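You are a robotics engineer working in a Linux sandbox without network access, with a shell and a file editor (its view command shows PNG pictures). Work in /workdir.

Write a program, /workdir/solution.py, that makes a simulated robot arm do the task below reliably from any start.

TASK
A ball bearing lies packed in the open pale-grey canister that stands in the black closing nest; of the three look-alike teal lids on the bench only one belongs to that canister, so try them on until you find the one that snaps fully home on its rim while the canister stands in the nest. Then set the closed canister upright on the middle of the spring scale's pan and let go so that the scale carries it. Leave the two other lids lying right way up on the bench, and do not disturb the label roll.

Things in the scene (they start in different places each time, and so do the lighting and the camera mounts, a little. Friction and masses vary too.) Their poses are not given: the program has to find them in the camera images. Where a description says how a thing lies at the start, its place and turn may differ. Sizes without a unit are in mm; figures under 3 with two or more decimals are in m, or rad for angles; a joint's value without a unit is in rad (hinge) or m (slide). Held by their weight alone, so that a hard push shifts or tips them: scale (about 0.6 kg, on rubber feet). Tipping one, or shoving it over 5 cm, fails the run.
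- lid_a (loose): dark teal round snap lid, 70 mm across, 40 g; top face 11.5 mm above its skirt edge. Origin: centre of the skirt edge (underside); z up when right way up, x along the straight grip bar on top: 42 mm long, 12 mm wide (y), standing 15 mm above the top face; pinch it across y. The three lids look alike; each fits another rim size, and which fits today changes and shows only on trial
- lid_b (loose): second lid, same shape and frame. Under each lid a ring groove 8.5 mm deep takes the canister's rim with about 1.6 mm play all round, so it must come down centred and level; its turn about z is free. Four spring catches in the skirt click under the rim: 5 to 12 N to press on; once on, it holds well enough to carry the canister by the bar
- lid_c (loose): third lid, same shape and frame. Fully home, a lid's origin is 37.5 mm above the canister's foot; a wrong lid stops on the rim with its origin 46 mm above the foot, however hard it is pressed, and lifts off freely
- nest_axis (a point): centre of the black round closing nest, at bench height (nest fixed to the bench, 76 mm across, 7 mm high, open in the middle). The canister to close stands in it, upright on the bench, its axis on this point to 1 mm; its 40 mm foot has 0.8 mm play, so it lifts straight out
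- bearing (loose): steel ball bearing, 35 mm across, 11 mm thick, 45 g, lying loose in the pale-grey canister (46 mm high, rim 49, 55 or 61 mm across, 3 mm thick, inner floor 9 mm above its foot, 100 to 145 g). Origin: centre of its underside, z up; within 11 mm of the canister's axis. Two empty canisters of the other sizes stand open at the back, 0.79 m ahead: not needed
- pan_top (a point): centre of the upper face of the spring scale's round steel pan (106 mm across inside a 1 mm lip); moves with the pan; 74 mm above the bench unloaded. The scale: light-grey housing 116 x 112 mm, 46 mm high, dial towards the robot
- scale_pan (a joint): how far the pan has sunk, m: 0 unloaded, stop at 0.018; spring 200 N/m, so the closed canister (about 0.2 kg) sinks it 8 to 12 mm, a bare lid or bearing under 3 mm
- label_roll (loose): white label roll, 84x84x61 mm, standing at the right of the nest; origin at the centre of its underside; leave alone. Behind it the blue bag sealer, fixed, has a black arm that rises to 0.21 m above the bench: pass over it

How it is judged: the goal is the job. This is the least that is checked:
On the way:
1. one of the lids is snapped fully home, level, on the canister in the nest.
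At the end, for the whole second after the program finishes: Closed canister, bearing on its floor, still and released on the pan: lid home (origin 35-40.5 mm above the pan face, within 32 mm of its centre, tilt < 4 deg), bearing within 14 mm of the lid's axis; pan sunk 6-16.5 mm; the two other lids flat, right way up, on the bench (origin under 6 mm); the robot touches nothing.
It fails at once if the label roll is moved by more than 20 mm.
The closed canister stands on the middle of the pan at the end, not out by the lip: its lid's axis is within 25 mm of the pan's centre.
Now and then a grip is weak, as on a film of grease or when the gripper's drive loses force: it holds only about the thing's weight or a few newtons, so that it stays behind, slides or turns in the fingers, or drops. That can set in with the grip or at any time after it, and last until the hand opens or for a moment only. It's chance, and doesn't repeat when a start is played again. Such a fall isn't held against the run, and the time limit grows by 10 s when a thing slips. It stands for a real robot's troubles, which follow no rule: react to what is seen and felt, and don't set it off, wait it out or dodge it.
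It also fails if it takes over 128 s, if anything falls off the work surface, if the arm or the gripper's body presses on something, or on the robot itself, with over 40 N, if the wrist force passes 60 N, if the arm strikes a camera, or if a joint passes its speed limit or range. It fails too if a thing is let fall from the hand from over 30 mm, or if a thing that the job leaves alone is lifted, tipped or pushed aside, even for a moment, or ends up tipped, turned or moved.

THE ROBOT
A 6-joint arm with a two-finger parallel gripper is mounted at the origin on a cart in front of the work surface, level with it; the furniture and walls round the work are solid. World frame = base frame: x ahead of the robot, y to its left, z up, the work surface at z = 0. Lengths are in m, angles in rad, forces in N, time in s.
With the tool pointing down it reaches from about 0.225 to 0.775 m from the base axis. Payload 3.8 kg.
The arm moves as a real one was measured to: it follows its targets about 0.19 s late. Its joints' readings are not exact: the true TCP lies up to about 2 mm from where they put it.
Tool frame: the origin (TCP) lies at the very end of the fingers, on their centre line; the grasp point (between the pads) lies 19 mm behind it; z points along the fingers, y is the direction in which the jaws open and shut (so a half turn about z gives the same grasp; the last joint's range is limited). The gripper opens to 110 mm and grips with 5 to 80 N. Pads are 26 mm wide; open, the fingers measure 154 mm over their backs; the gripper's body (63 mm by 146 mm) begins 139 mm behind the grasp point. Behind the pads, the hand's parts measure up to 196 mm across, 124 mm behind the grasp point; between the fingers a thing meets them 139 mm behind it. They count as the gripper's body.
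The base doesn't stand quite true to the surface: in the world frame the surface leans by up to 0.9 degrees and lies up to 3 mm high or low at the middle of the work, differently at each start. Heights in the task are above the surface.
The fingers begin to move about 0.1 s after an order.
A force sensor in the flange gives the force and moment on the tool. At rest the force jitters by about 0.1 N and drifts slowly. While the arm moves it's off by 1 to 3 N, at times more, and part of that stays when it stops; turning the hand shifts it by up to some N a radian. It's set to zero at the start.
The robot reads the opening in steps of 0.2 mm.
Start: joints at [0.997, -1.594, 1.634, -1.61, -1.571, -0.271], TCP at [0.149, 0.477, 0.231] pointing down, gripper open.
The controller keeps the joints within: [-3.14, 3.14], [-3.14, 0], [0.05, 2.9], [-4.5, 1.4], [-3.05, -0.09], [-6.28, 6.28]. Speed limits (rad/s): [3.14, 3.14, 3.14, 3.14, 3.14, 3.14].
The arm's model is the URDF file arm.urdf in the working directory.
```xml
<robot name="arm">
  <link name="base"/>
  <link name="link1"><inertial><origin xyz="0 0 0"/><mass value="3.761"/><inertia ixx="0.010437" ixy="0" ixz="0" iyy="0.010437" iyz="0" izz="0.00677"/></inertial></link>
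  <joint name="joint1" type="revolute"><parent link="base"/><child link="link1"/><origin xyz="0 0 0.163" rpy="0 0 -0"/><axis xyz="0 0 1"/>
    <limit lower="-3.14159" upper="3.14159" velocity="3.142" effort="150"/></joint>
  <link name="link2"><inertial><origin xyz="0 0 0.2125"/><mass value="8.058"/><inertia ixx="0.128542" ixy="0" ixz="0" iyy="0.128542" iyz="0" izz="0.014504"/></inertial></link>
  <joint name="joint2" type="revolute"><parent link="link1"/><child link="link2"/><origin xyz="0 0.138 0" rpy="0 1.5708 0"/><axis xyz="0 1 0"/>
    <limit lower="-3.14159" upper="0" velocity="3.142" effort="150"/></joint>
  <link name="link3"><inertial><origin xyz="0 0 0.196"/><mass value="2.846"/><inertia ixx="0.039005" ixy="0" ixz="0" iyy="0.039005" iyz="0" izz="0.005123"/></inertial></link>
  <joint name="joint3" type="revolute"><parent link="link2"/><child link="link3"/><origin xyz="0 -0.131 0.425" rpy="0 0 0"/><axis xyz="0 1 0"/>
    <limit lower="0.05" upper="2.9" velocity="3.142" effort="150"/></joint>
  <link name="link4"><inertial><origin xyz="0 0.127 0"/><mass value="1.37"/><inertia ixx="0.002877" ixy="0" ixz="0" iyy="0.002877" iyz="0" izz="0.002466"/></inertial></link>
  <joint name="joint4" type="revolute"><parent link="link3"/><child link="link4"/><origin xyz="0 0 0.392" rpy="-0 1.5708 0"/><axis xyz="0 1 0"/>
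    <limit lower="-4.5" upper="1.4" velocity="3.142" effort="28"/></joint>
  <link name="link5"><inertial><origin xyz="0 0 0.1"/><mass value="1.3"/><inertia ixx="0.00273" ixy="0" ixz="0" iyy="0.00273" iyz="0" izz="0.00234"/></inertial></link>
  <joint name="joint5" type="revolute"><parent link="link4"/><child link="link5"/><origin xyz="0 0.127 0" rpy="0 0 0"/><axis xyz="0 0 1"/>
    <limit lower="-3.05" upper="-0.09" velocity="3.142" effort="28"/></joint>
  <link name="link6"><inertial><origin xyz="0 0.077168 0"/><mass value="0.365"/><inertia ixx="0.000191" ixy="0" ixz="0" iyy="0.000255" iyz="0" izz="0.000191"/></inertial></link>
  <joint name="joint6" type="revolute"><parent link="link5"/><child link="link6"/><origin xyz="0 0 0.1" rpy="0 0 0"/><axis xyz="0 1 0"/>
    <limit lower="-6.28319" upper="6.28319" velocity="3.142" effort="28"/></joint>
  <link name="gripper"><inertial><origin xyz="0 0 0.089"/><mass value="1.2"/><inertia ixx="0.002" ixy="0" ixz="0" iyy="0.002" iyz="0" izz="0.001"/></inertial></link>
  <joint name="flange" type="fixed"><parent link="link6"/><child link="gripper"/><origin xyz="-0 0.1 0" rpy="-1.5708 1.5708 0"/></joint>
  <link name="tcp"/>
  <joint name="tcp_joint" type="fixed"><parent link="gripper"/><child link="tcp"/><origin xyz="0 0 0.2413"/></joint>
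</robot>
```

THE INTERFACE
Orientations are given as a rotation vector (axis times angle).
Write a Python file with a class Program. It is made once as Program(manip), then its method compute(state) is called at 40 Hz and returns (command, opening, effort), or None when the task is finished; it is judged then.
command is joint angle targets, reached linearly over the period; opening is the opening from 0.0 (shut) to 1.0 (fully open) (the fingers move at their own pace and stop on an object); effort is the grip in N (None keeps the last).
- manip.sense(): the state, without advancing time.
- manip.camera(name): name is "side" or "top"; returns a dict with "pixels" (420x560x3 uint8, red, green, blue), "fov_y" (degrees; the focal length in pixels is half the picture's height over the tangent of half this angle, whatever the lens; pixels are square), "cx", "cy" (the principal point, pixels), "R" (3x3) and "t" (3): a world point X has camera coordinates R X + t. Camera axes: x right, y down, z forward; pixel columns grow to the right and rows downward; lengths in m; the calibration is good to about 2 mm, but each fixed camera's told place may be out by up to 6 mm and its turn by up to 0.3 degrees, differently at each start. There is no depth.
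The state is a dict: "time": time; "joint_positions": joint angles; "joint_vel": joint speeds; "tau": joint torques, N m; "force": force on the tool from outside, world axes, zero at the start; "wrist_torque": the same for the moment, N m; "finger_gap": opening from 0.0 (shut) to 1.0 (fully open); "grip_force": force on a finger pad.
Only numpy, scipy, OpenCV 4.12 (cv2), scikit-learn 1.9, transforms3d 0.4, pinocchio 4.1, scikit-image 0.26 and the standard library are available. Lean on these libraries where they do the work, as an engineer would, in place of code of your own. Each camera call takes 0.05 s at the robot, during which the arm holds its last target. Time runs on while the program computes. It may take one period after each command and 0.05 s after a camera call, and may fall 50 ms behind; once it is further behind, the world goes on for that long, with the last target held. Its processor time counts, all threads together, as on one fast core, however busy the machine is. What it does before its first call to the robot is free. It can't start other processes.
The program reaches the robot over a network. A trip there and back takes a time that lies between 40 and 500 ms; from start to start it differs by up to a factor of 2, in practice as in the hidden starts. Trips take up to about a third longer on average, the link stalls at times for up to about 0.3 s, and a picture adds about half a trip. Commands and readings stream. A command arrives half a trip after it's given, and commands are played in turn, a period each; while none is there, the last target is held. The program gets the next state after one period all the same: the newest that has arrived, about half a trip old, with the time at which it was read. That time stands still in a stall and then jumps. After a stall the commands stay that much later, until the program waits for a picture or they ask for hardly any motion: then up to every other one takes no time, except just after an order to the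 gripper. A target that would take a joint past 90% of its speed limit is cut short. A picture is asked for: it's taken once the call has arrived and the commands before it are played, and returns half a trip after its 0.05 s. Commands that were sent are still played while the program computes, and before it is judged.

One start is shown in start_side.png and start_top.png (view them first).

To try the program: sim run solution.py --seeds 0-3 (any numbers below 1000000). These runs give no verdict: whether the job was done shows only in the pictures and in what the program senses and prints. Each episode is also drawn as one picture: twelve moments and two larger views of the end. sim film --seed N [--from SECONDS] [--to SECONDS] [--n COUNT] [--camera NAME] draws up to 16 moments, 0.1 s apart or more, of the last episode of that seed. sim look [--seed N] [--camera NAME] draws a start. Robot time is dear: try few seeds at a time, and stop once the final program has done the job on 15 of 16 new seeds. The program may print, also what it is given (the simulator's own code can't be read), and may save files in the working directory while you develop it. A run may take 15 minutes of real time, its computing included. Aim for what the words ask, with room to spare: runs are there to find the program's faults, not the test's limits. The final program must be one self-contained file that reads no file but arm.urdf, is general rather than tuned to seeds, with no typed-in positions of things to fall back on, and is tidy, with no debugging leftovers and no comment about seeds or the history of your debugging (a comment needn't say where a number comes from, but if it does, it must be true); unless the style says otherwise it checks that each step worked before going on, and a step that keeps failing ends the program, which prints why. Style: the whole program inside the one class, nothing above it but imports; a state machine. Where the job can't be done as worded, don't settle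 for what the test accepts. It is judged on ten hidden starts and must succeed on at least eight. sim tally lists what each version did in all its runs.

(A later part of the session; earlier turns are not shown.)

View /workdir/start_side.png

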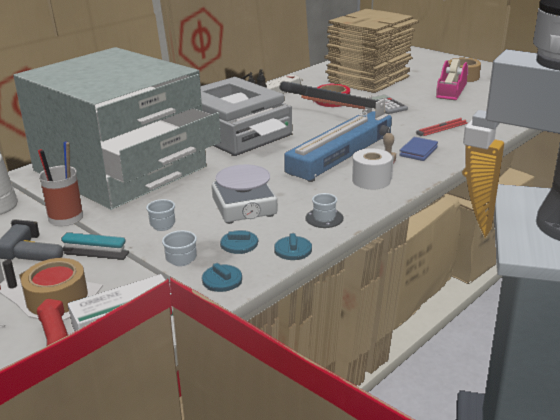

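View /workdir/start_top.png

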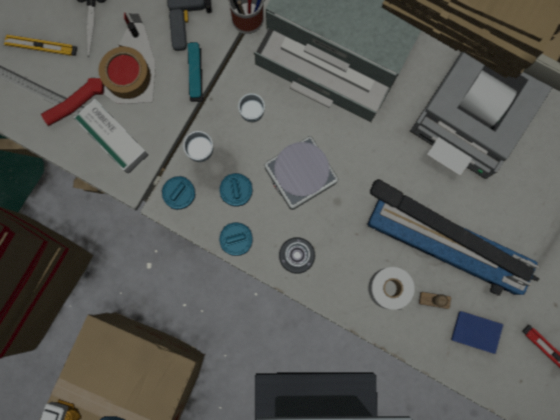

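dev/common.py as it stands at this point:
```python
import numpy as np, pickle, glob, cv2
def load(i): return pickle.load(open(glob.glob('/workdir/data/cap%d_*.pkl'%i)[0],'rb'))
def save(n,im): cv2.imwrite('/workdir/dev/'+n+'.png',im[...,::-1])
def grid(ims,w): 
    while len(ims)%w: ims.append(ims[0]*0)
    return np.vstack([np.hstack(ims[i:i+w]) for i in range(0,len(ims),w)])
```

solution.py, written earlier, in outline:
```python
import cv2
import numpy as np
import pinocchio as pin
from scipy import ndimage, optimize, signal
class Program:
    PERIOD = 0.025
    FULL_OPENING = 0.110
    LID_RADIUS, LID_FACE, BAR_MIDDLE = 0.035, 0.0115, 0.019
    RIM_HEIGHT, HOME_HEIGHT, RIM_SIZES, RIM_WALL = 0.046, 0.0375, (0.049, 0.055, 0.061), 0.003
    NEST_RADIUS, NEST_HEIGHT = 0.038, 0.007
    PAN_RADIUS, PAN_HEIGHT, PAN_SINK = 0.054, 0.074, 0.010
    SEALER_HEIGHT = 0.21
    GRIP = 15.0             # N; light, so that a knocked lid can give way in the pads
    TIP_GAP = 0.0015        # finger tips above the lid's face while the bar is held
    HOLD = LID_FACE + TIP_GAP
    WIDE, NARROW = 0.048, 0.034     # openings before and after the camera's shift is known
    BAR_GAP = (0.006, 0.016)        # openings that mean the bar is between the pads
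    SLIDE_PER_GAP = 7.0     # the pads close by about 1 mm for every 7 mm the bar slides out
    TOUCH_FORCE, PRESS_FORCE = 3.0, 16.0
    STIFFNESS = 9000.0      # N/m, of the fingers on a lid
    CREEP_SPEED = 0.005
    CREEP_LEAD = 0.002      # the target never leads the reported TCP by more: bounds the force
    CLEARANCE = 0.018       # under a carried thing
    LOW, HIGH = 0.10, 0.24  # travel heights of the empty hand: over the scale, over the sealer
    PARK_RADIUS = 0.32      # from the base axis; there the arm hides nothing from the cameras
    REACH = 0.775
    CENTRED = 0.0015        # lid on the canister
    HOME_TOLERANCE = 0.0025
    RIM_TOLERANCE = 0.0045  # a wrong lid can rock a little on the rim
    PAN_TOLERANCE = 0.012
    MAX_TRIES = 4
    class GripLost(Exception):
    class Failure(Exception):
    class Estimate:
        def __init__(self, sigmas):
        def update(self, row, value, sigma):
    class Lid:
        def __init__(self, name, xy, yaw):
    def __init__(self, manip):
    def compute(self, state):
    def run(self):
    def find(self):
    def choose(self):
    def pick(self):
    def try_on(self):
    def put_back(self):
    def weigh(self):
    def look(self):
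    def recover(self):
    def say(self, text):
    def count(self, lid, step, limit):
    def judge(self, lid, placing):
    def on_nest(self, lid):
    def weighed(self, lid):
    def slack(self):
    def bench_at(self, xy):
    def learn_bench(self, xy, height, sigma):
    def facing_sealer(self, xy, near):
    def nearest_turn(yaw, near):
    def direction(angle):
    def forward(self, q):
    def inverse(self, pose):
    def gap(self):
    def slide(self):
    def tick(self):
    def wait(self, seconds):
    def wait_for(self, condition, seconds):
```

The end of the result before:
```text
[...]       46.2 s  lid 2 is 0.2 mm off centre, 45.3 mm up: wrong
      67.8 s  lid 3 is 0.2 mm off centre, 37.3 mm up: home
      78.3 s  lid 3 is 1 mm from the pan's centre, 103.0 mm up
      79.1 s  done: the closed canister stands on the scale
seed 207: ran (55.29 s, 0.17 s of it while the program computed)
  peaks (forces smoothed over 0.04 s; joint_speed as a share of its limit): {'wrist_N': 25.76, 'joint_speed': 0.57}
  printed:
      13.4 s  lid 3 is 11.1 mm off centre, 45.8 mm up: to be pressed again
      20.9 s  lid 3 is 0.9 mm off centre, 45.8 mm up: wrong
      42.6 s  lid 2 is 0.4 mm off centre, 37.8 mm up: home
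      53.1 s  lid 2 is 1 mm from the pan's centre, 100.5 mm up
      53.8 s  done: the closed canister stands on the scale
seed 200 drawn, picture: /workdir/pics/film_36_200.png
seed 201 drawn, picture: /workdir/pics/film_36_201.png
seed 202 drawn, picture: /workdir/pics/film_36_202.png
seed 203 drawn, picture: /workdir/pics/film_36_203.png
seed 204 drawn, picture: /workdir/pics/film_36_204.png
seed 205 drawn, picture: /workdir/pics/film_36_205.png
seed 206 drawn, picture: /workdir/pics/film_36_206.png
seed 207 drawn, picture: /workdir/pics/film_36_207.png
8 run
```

```bash
cd /workdir; sim run solution.py --seeds 208-215; cd dev; python3 -c "
from common import *
for k,r in enumerate((range(200,208),range(208,216))):
  o=[]
  for s in r:
    im=cv2.imread(sorted(glob.glob('../pics/film_*_%d.png'%s))[-1])[...,::-1]; e=im[675:]
    t=np.hstack([e[90:370,130:470],e[130:410-70,730:1030].repeat(1,0)[:280] if 0 else e[100:380,730:1050]]).copy()
    cv2.putText(t,str(s),(5,20),0,.7,(255,255,0),2); o.append(cv2.resize(t,None,fx=1.4,fy=1.4,interpolation=cv2.INTER_CUBIC))
  save('ab'[k],grid(o,2))
"
```

View /workdir/dev/a.png

View /workdir/dev/b.png

```text
seed 208: ran (38.41 s, 0.23 s of it while the program computed)
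  peaks (forces smoothed over 0.04 s; joint_speed as a share of its limit): {'wrist_N': 24.71, 'joint_speed': 0.6}
  printed:
      15.2 s  lid 3 is 4.6 mm off centre, 45.8 mm up: to be pressed again
      25.1 s  lid 3 is 0.9 mm off centre, 37.8 mm up: home
      36.0 s  lid 3 is 2 mm from the pan's centre, 102.0 mm up
      36.9 s  done: the closed canister stands on the scale
seed 209: ran (39.18 s, 0.2 s of it while the program computed)
  peaks (forces smoothed over 0.04 s; joint_speed as a share of its limit): {'wrist_N': 25.11, 'joint_speed': 0.56}
  printed:
      15.3 s  lid 3 is 6.8 mm off centre, 45.3 mm up: to be pressed again
      25.8 s  lid 3 is 0.9 mm off centre, 37.3 mm up: home
      36.6 s  lid 3 is 2 mm from the pan's centre, 100.5 mm up
      37.6 s  done: the closed canister stands on the scale
seed 210: ran (63.43 s, 0.22 s of it while the program computed)
  peaks (forces smoothed over 0.04 s; joint_speed as a share of its limit): {'wrist_N': 23.1, 'joint_speed': 0.57}
  printed:
      17.0 s  lid 1 is 6.4 mm off centre, 45.8 mm up: to be pressed again
      25.7 s  lid 1 is 0.7 mm off centre, 45.8 mm up: wrong
      49.8 s  lid 3 is 1.1 mm off centre, 37.8 mm up: home
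      60.8 s  lid 3 is 7 mm from the pan's centre, 103.0 mm up
      61.8 s  done: the closed canister stands on the scale
seed 211: ran (106.95 s, 0.26 s of it while the program computed)
  peaks (forces smoothed over 0.04 s; joint_speed as a share of its limit): {'wrist_N': 24.83, 'joint_speed': 0.62}
  printed:
      17.2 s  lid 2 is 7.8 mm off centre, 45.8 mm up: to be pressed again
      25.8 s  lid 2 is 0.9 mm off centre, 45.8 mm up: wrong
      48.4 s  lid 1 is 2.0 mm off centre, 45.8 mm up: to be pressed again
      57.3 s  lid 1 is 0.3 mm off centre, 45.8 mm up: wrong
      83.6 s  lid 3 is 0.6 mm off centre, 37.3 mm up: home
      88.0 s  no hold on lid 3
      89.5 s  lid 3 is 0.7 mm off centre, 37.8 mm up: home
     104.1 s  lid 3 is 5 mm from the pan's centre, 100.5 mm up
     105.3 s  done: the closed canister stands on the scale
seed 212: ran (65.68 s, 0.09 s of it while the program computed)
  peaks (forces smoothed over 0.04 s; joint_speed as a share of its limit): {'wrist_N': 28.41, 'joint_speed': 0.72}
  printed:
      14.7 s  lid 2 is 0.3 mm off centre, 44.8 mm up: wrong
      31.3 s  no hold on lid 1
      33.9 s  lid 1 is 237 mm from the pan's centre, 0.0 mm up
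      53.4 s  lid 1 is 1.3 mm off centre, 36.8 mm up: home
      63.4 s  lid 1 is 1 mm from the pan's centre, 103.0 mm up
      64.2 s  done: the closed canister stands on the scale
seed 213: ran (85.13 s, 0.26 s of it while the program computed)
  peaks (forces smoothed over 0.04 s; joint_speed as a share of its limit): {'wrist_N': 29.4, 'joint_speed': 0.73}
  printed:
       8.8 s  no hold on lid 3
      11.4 s  lid 3 is 148 mm from the pan's centre, 0.0 mm up
      22.3 s  no hold on lid 3
      24.9 s  lid 3 is 154 mm from the pan's centre, 0.0 mm up
      43.1 s  lid 3 is 5.0 mm off centre, 44.8 mm up: to be pressed again
      50.3 s  lid 3 is 0.7 mm off centre, 44.8 mm up: wrong
      72.5 s  lid 2 is 0.9 mm off centre, 36.8 mm up: home
      82.8 s  lid 2 is 1 mm from the pan's centre, 100.5 mm up
      83.6 s  done: the closed canister stands on the scale
seed 214: ran (88.73 s, 0.25 s of it while the program computed)
  peaks (forces smoothed over 0.04 s; joint_speed as a share of its limit): {'wrist_N': 27.28, 'joint_speed': 0.75}
  printed:
      17.6 s  lid 3 is 8.3 mm off centre, 45.8 mm up: to be pressed again
      25.2 s  lid 3 is 0.6 mm off centre, 45.8 mm up: wrong
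      50.8 s  lid 2 is 1.2 mm off centre, 45.3 mm up: wrong
      74.8 s  lid 1 is 1.1 mm off centre, 37.3 mm up: home
      85.9 s  lid 1 is 1 mm from the pan's centre, 104.5 mm up
      87.1 s  done: the closed canister stands on the scale
seed 215: ran (86.79 s, 0.05 s of it while the program computed)
  peaks (forces smoothed over 0.04 s; joint_speed as a share of its limit): {'wrist_N': 26.24, 'joint_speed': 0.55}
  printed:
      15.5 s  lid 3 is 4.2 mm off centre, 45.8 mm up: to be pressed again
      23.0 s  lid 3 is 0.2 mm off centre, 45.8 mm up: wrong
      44.0 s  lid 1 is 1.1 mm off centre, 45.8 mm up: wrong
      47.6 s  no hold on lid 1
      49.4 s  lid 1 is 229 mm from the pan's centre, 45.8 mm up
      73.9 s  lid 2 is 0.7 mm off centre, 37.8 mm up: home
      84.4 s  lid 2 is 0 mm from the pan's centre, 100.0 mm up
      85.1 s  done: the closed canister stands on the scale
seed 208 drawn, picture: /workdir/pics/film_44_208.png
seed 209 drawn, picture: /workdir/pics/film_44_209.png
seed 210 drawn, picture: /workdir/pics/film_44_210.png
seed 211 drawn, picture: /workdir/pics/film_44_211.png
seed 212 drawn, picture: /workdir/pics/film_44_212.png
seed 213 drawn, picture: /workdir/pics/film_44_213.png
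seed 214 drawn, picture: /workdir/pics/film_44_214.png
seed 215 drawn, picture: /workdir/pics/film_44_215.png
8 run
```

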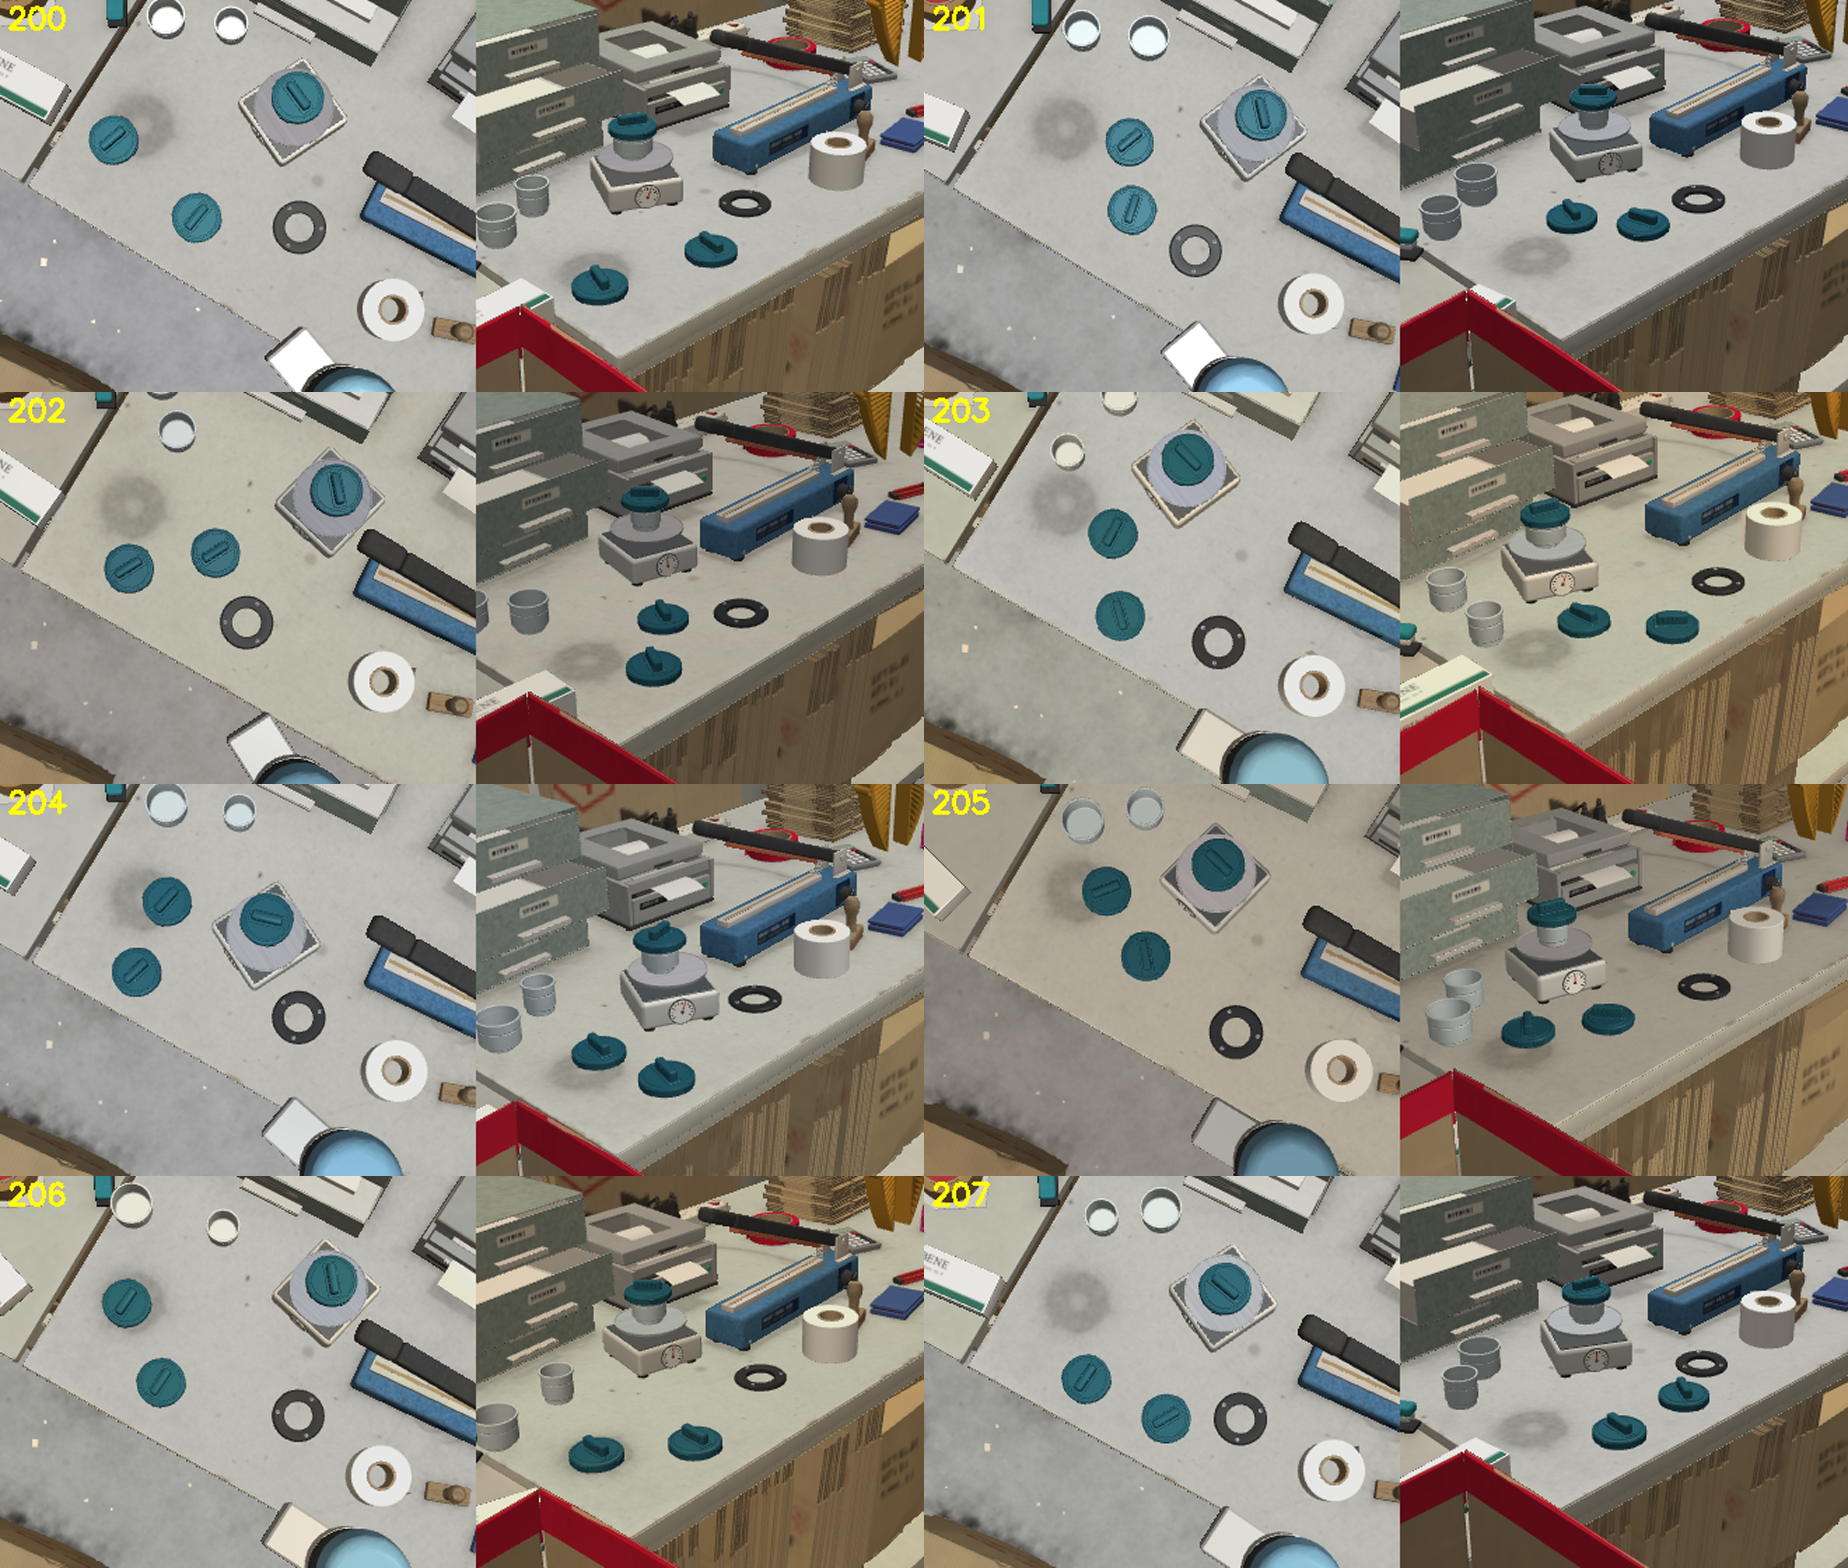

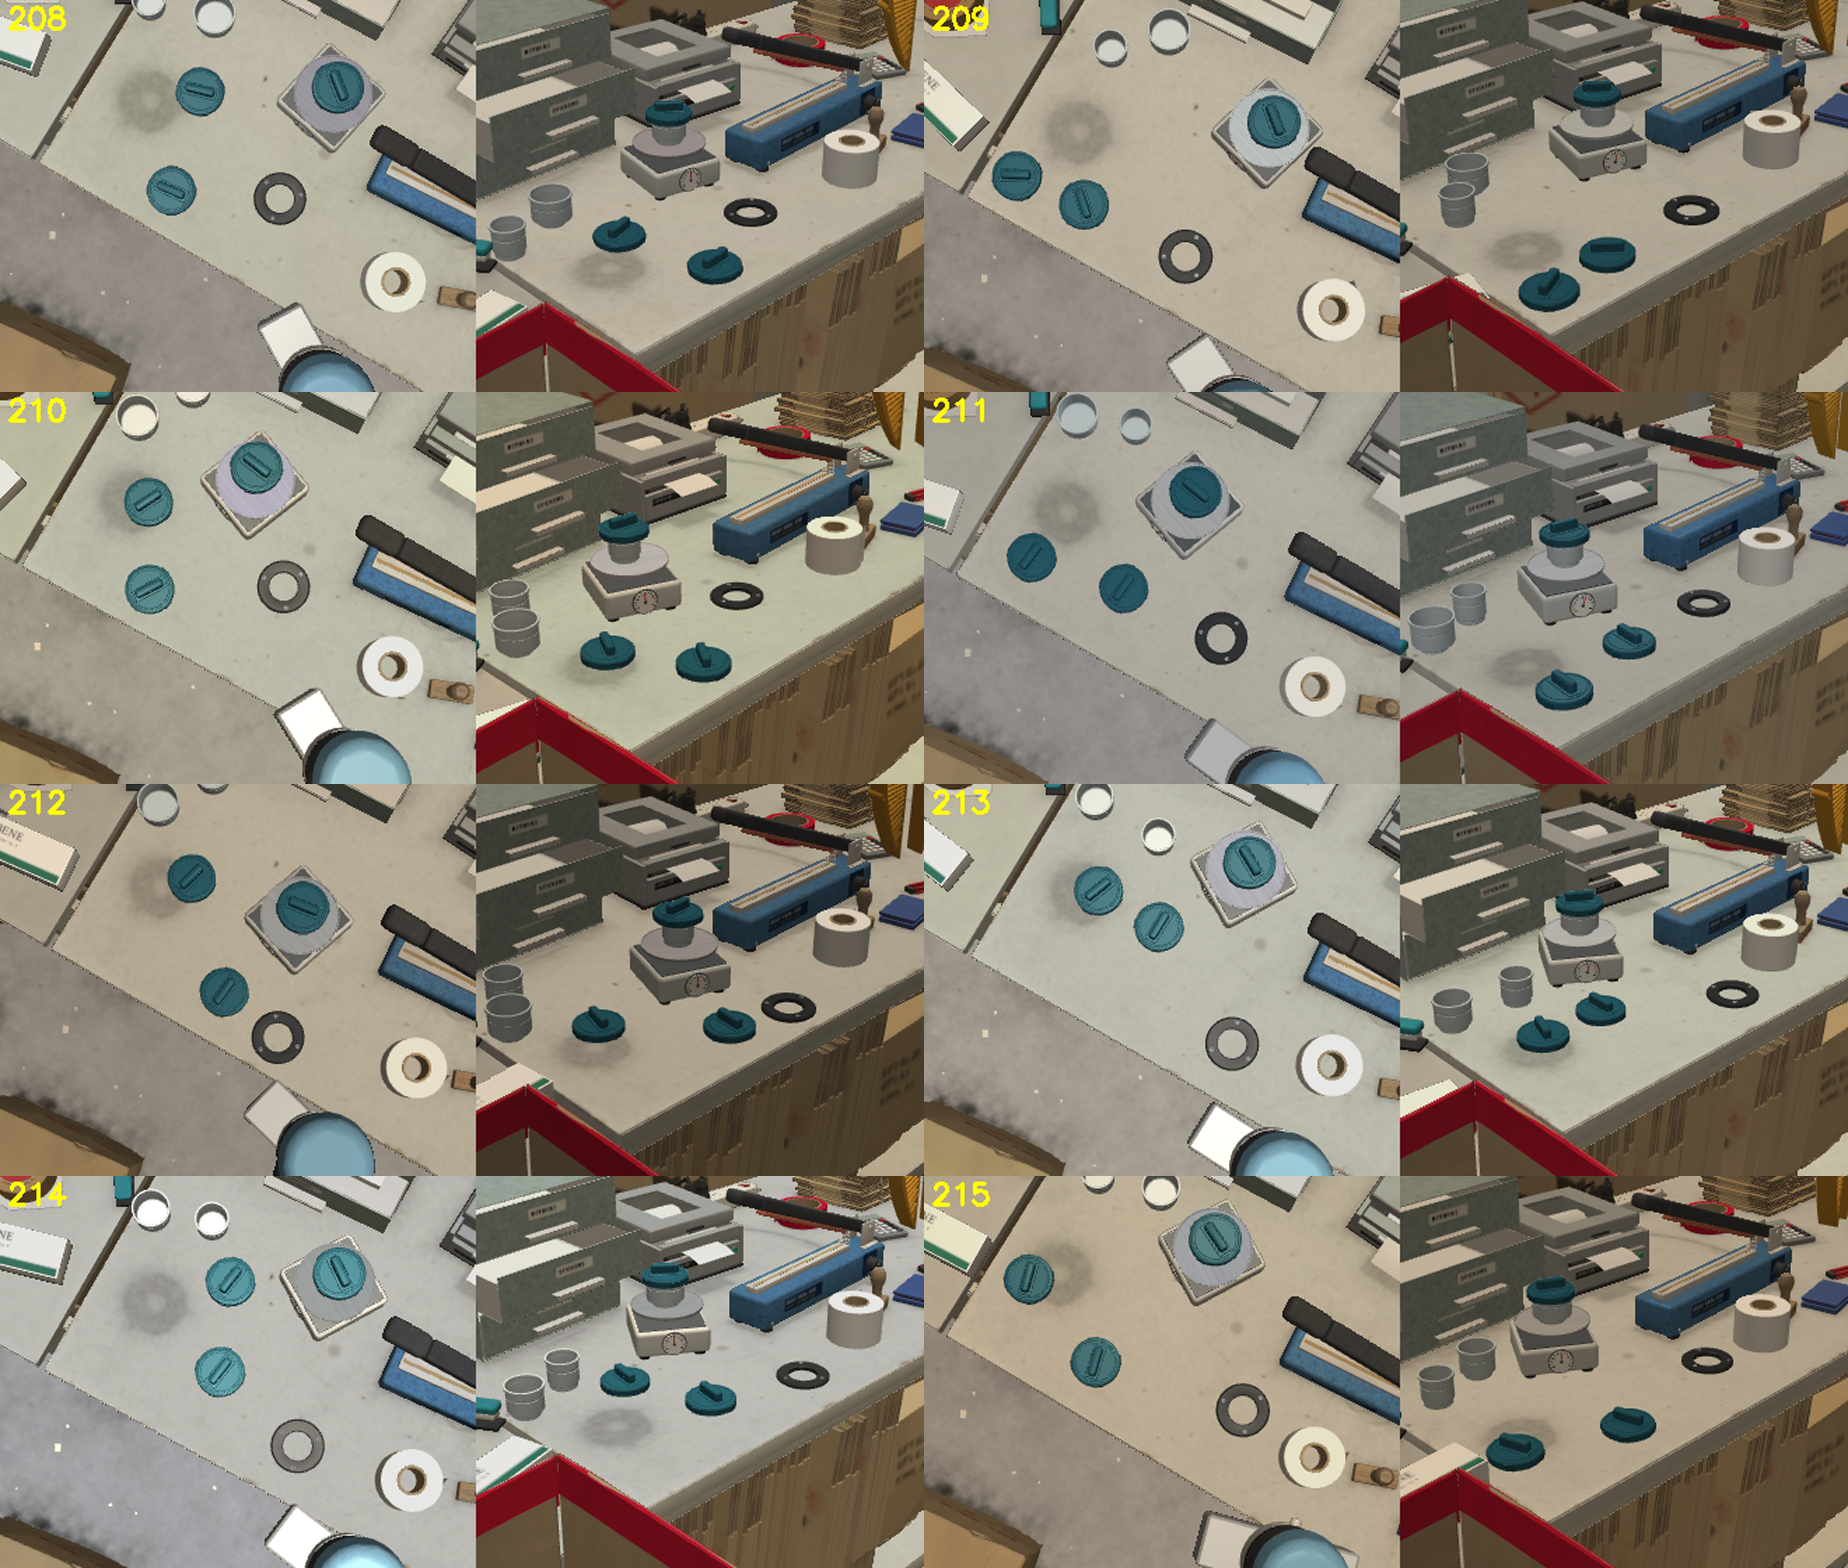

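```bash
cd /workdir; sim film --seed 213 --from 6.5 --to 23 --n 16 --camera side; sim tally | tail -20; cp $(ls -t pics/* | head -1) dev/a.png; grep -n "open(\|seed\|pickle" solution.py
```

View /workdir/dev/a.png

```text
picture: /workdir/pics/part_0_213.png
version 1, dev/cap.py: 1 runs, on seeds 0; peak wrist force 0 N, highest fall 0 mm, largest shift of a thing to be left alone 0 mm
version 2, dev/cap.py: 11 runs, on seeds 1-11; peak wrist force 0 N, highest fall 0 mm, largest shift of a thing to be left alone 0 mm
version 3, dev/e1.py: 1 runs, on seeds 0; peak wrist force 30 N, highest fall 0 mm, largest shift of a thing to be left alone 1 mm
version 4, dev/e2.py: 1 runs, on seeds 0; peak wrist force 22 N, highest fall 0 mm, largest shift of a thing to be left alone 1 mm
version 5, dev/dbg.py: 3 runs, on seeds 1-3; peak wrist force 27 N, highest fall 0 mm, largest shift of a thing to be left alone 181 mm
version 6, dev/dbg.py: 4 runs, on seeds 4-7; peak wrist force 26 N, highest fall 2 mm, largest shift of a thing to be left alone 225 mm
version 7, dev/drop.py: 3 runs, on seeds 1-3; peak wrist force 28 N, highest fall 59 mm, largest shift of a thing to be left alone 204 mm
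version 8, dev/dbg.py: 4 runs, on seeds 100-103; peak wrist force 26 N, highest fall 0 mm, largest shift of a thing to be left alone 217 mm
version 9, solution.py as it stands: 16 runs, on seeds 200-215; peak wrist force 30 N, highest fall 0 mm, largest shift of a thing to be left alone 252 mm
```

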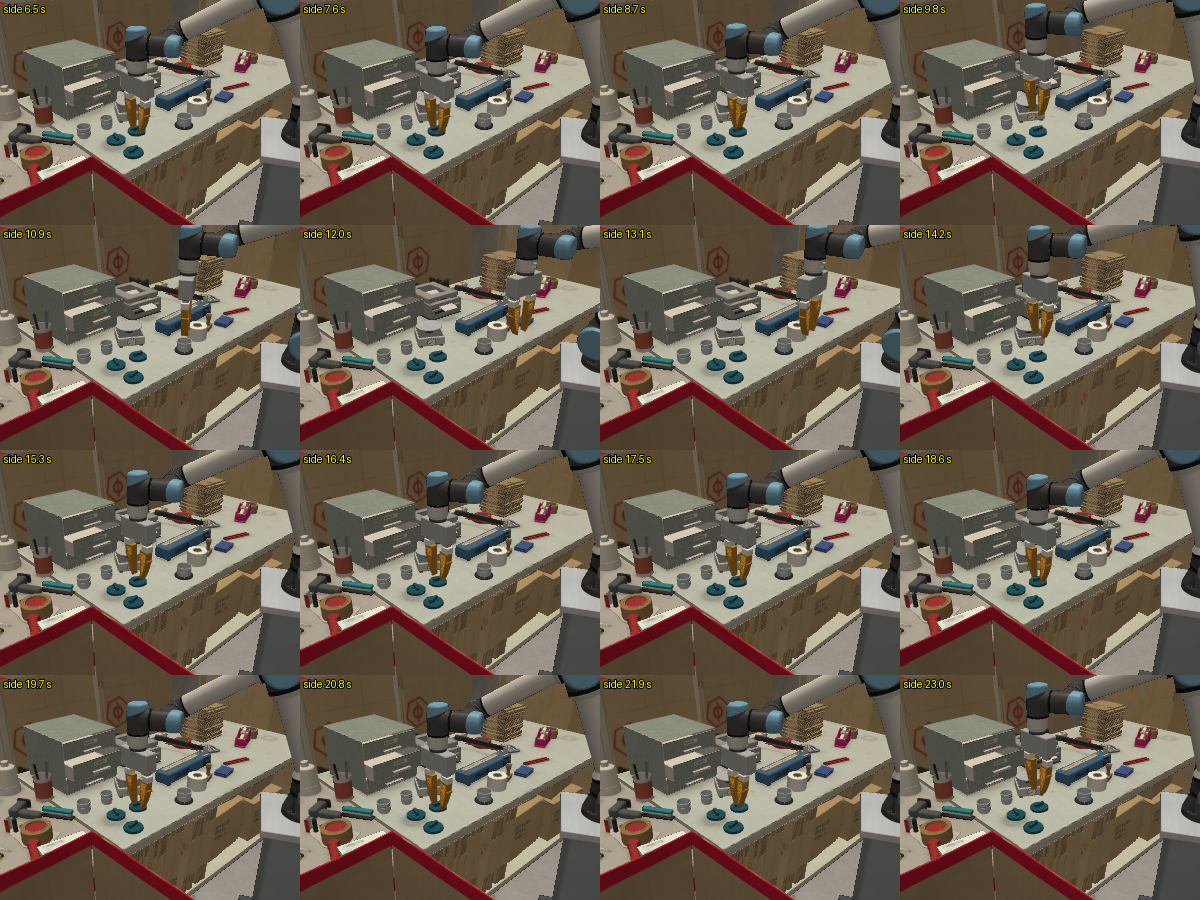

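```bash
cd /workdir/dev; cat > t6.py <<'E'
from common import *
import sys,os
sys.path.insert(0,'/workdir'); os.chdir('/workdir')
from solution import Program
class M:
    def camera(s,n): return s.d[n]
o=[]
for grp in (('539_686','536_669','503_668'),('490_666','530_694','496_699','473_639'),('512_661','526_686','490_695','502_687')):
  ds=[]
  for f in grp:
    L,p=pickle.load(open('data/run_%s.pkl'%f,'rb')); m=M(); m.d={'top':p[0][2],'side':p[1][2]}
    P=Program(m); P.pose=np.array([0,0,0,-1.87]); list(P.find())
    ds.append(round(1e3*np.hypot(np.linalg.norm(P.pan-P.nest),.064)))
    if grp[0]!='539_686':
        a,b=p[0][2]['pixels'].astype(float),p[-2][2]['pixels'].astype(float)
        o.append(np.clip(abs(a-b)*5,0,255).astype('u1'))
  print(ds)
save('a',grid(o,4))
E
python3 t6.py
```

View /workdir/dev/a.png

```text
[161, 167, 180]
[189, 187, 226, 179]
[167, 172, 216, 210]
```

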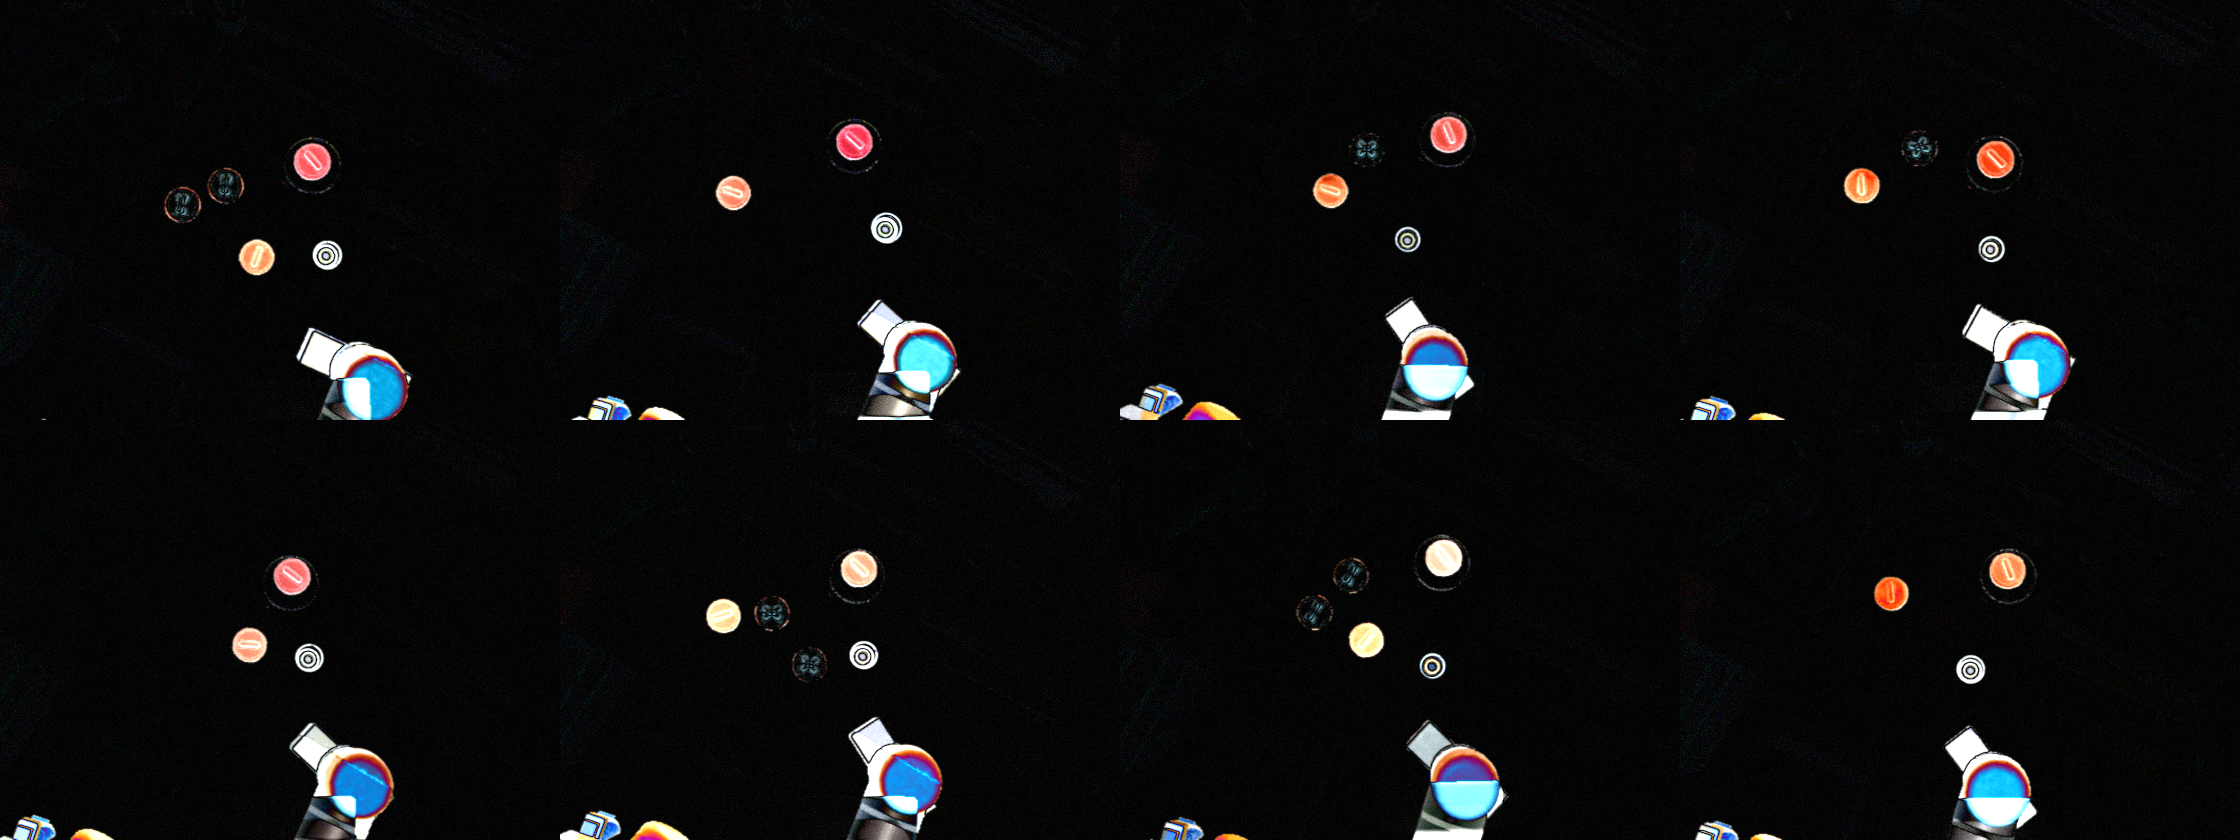

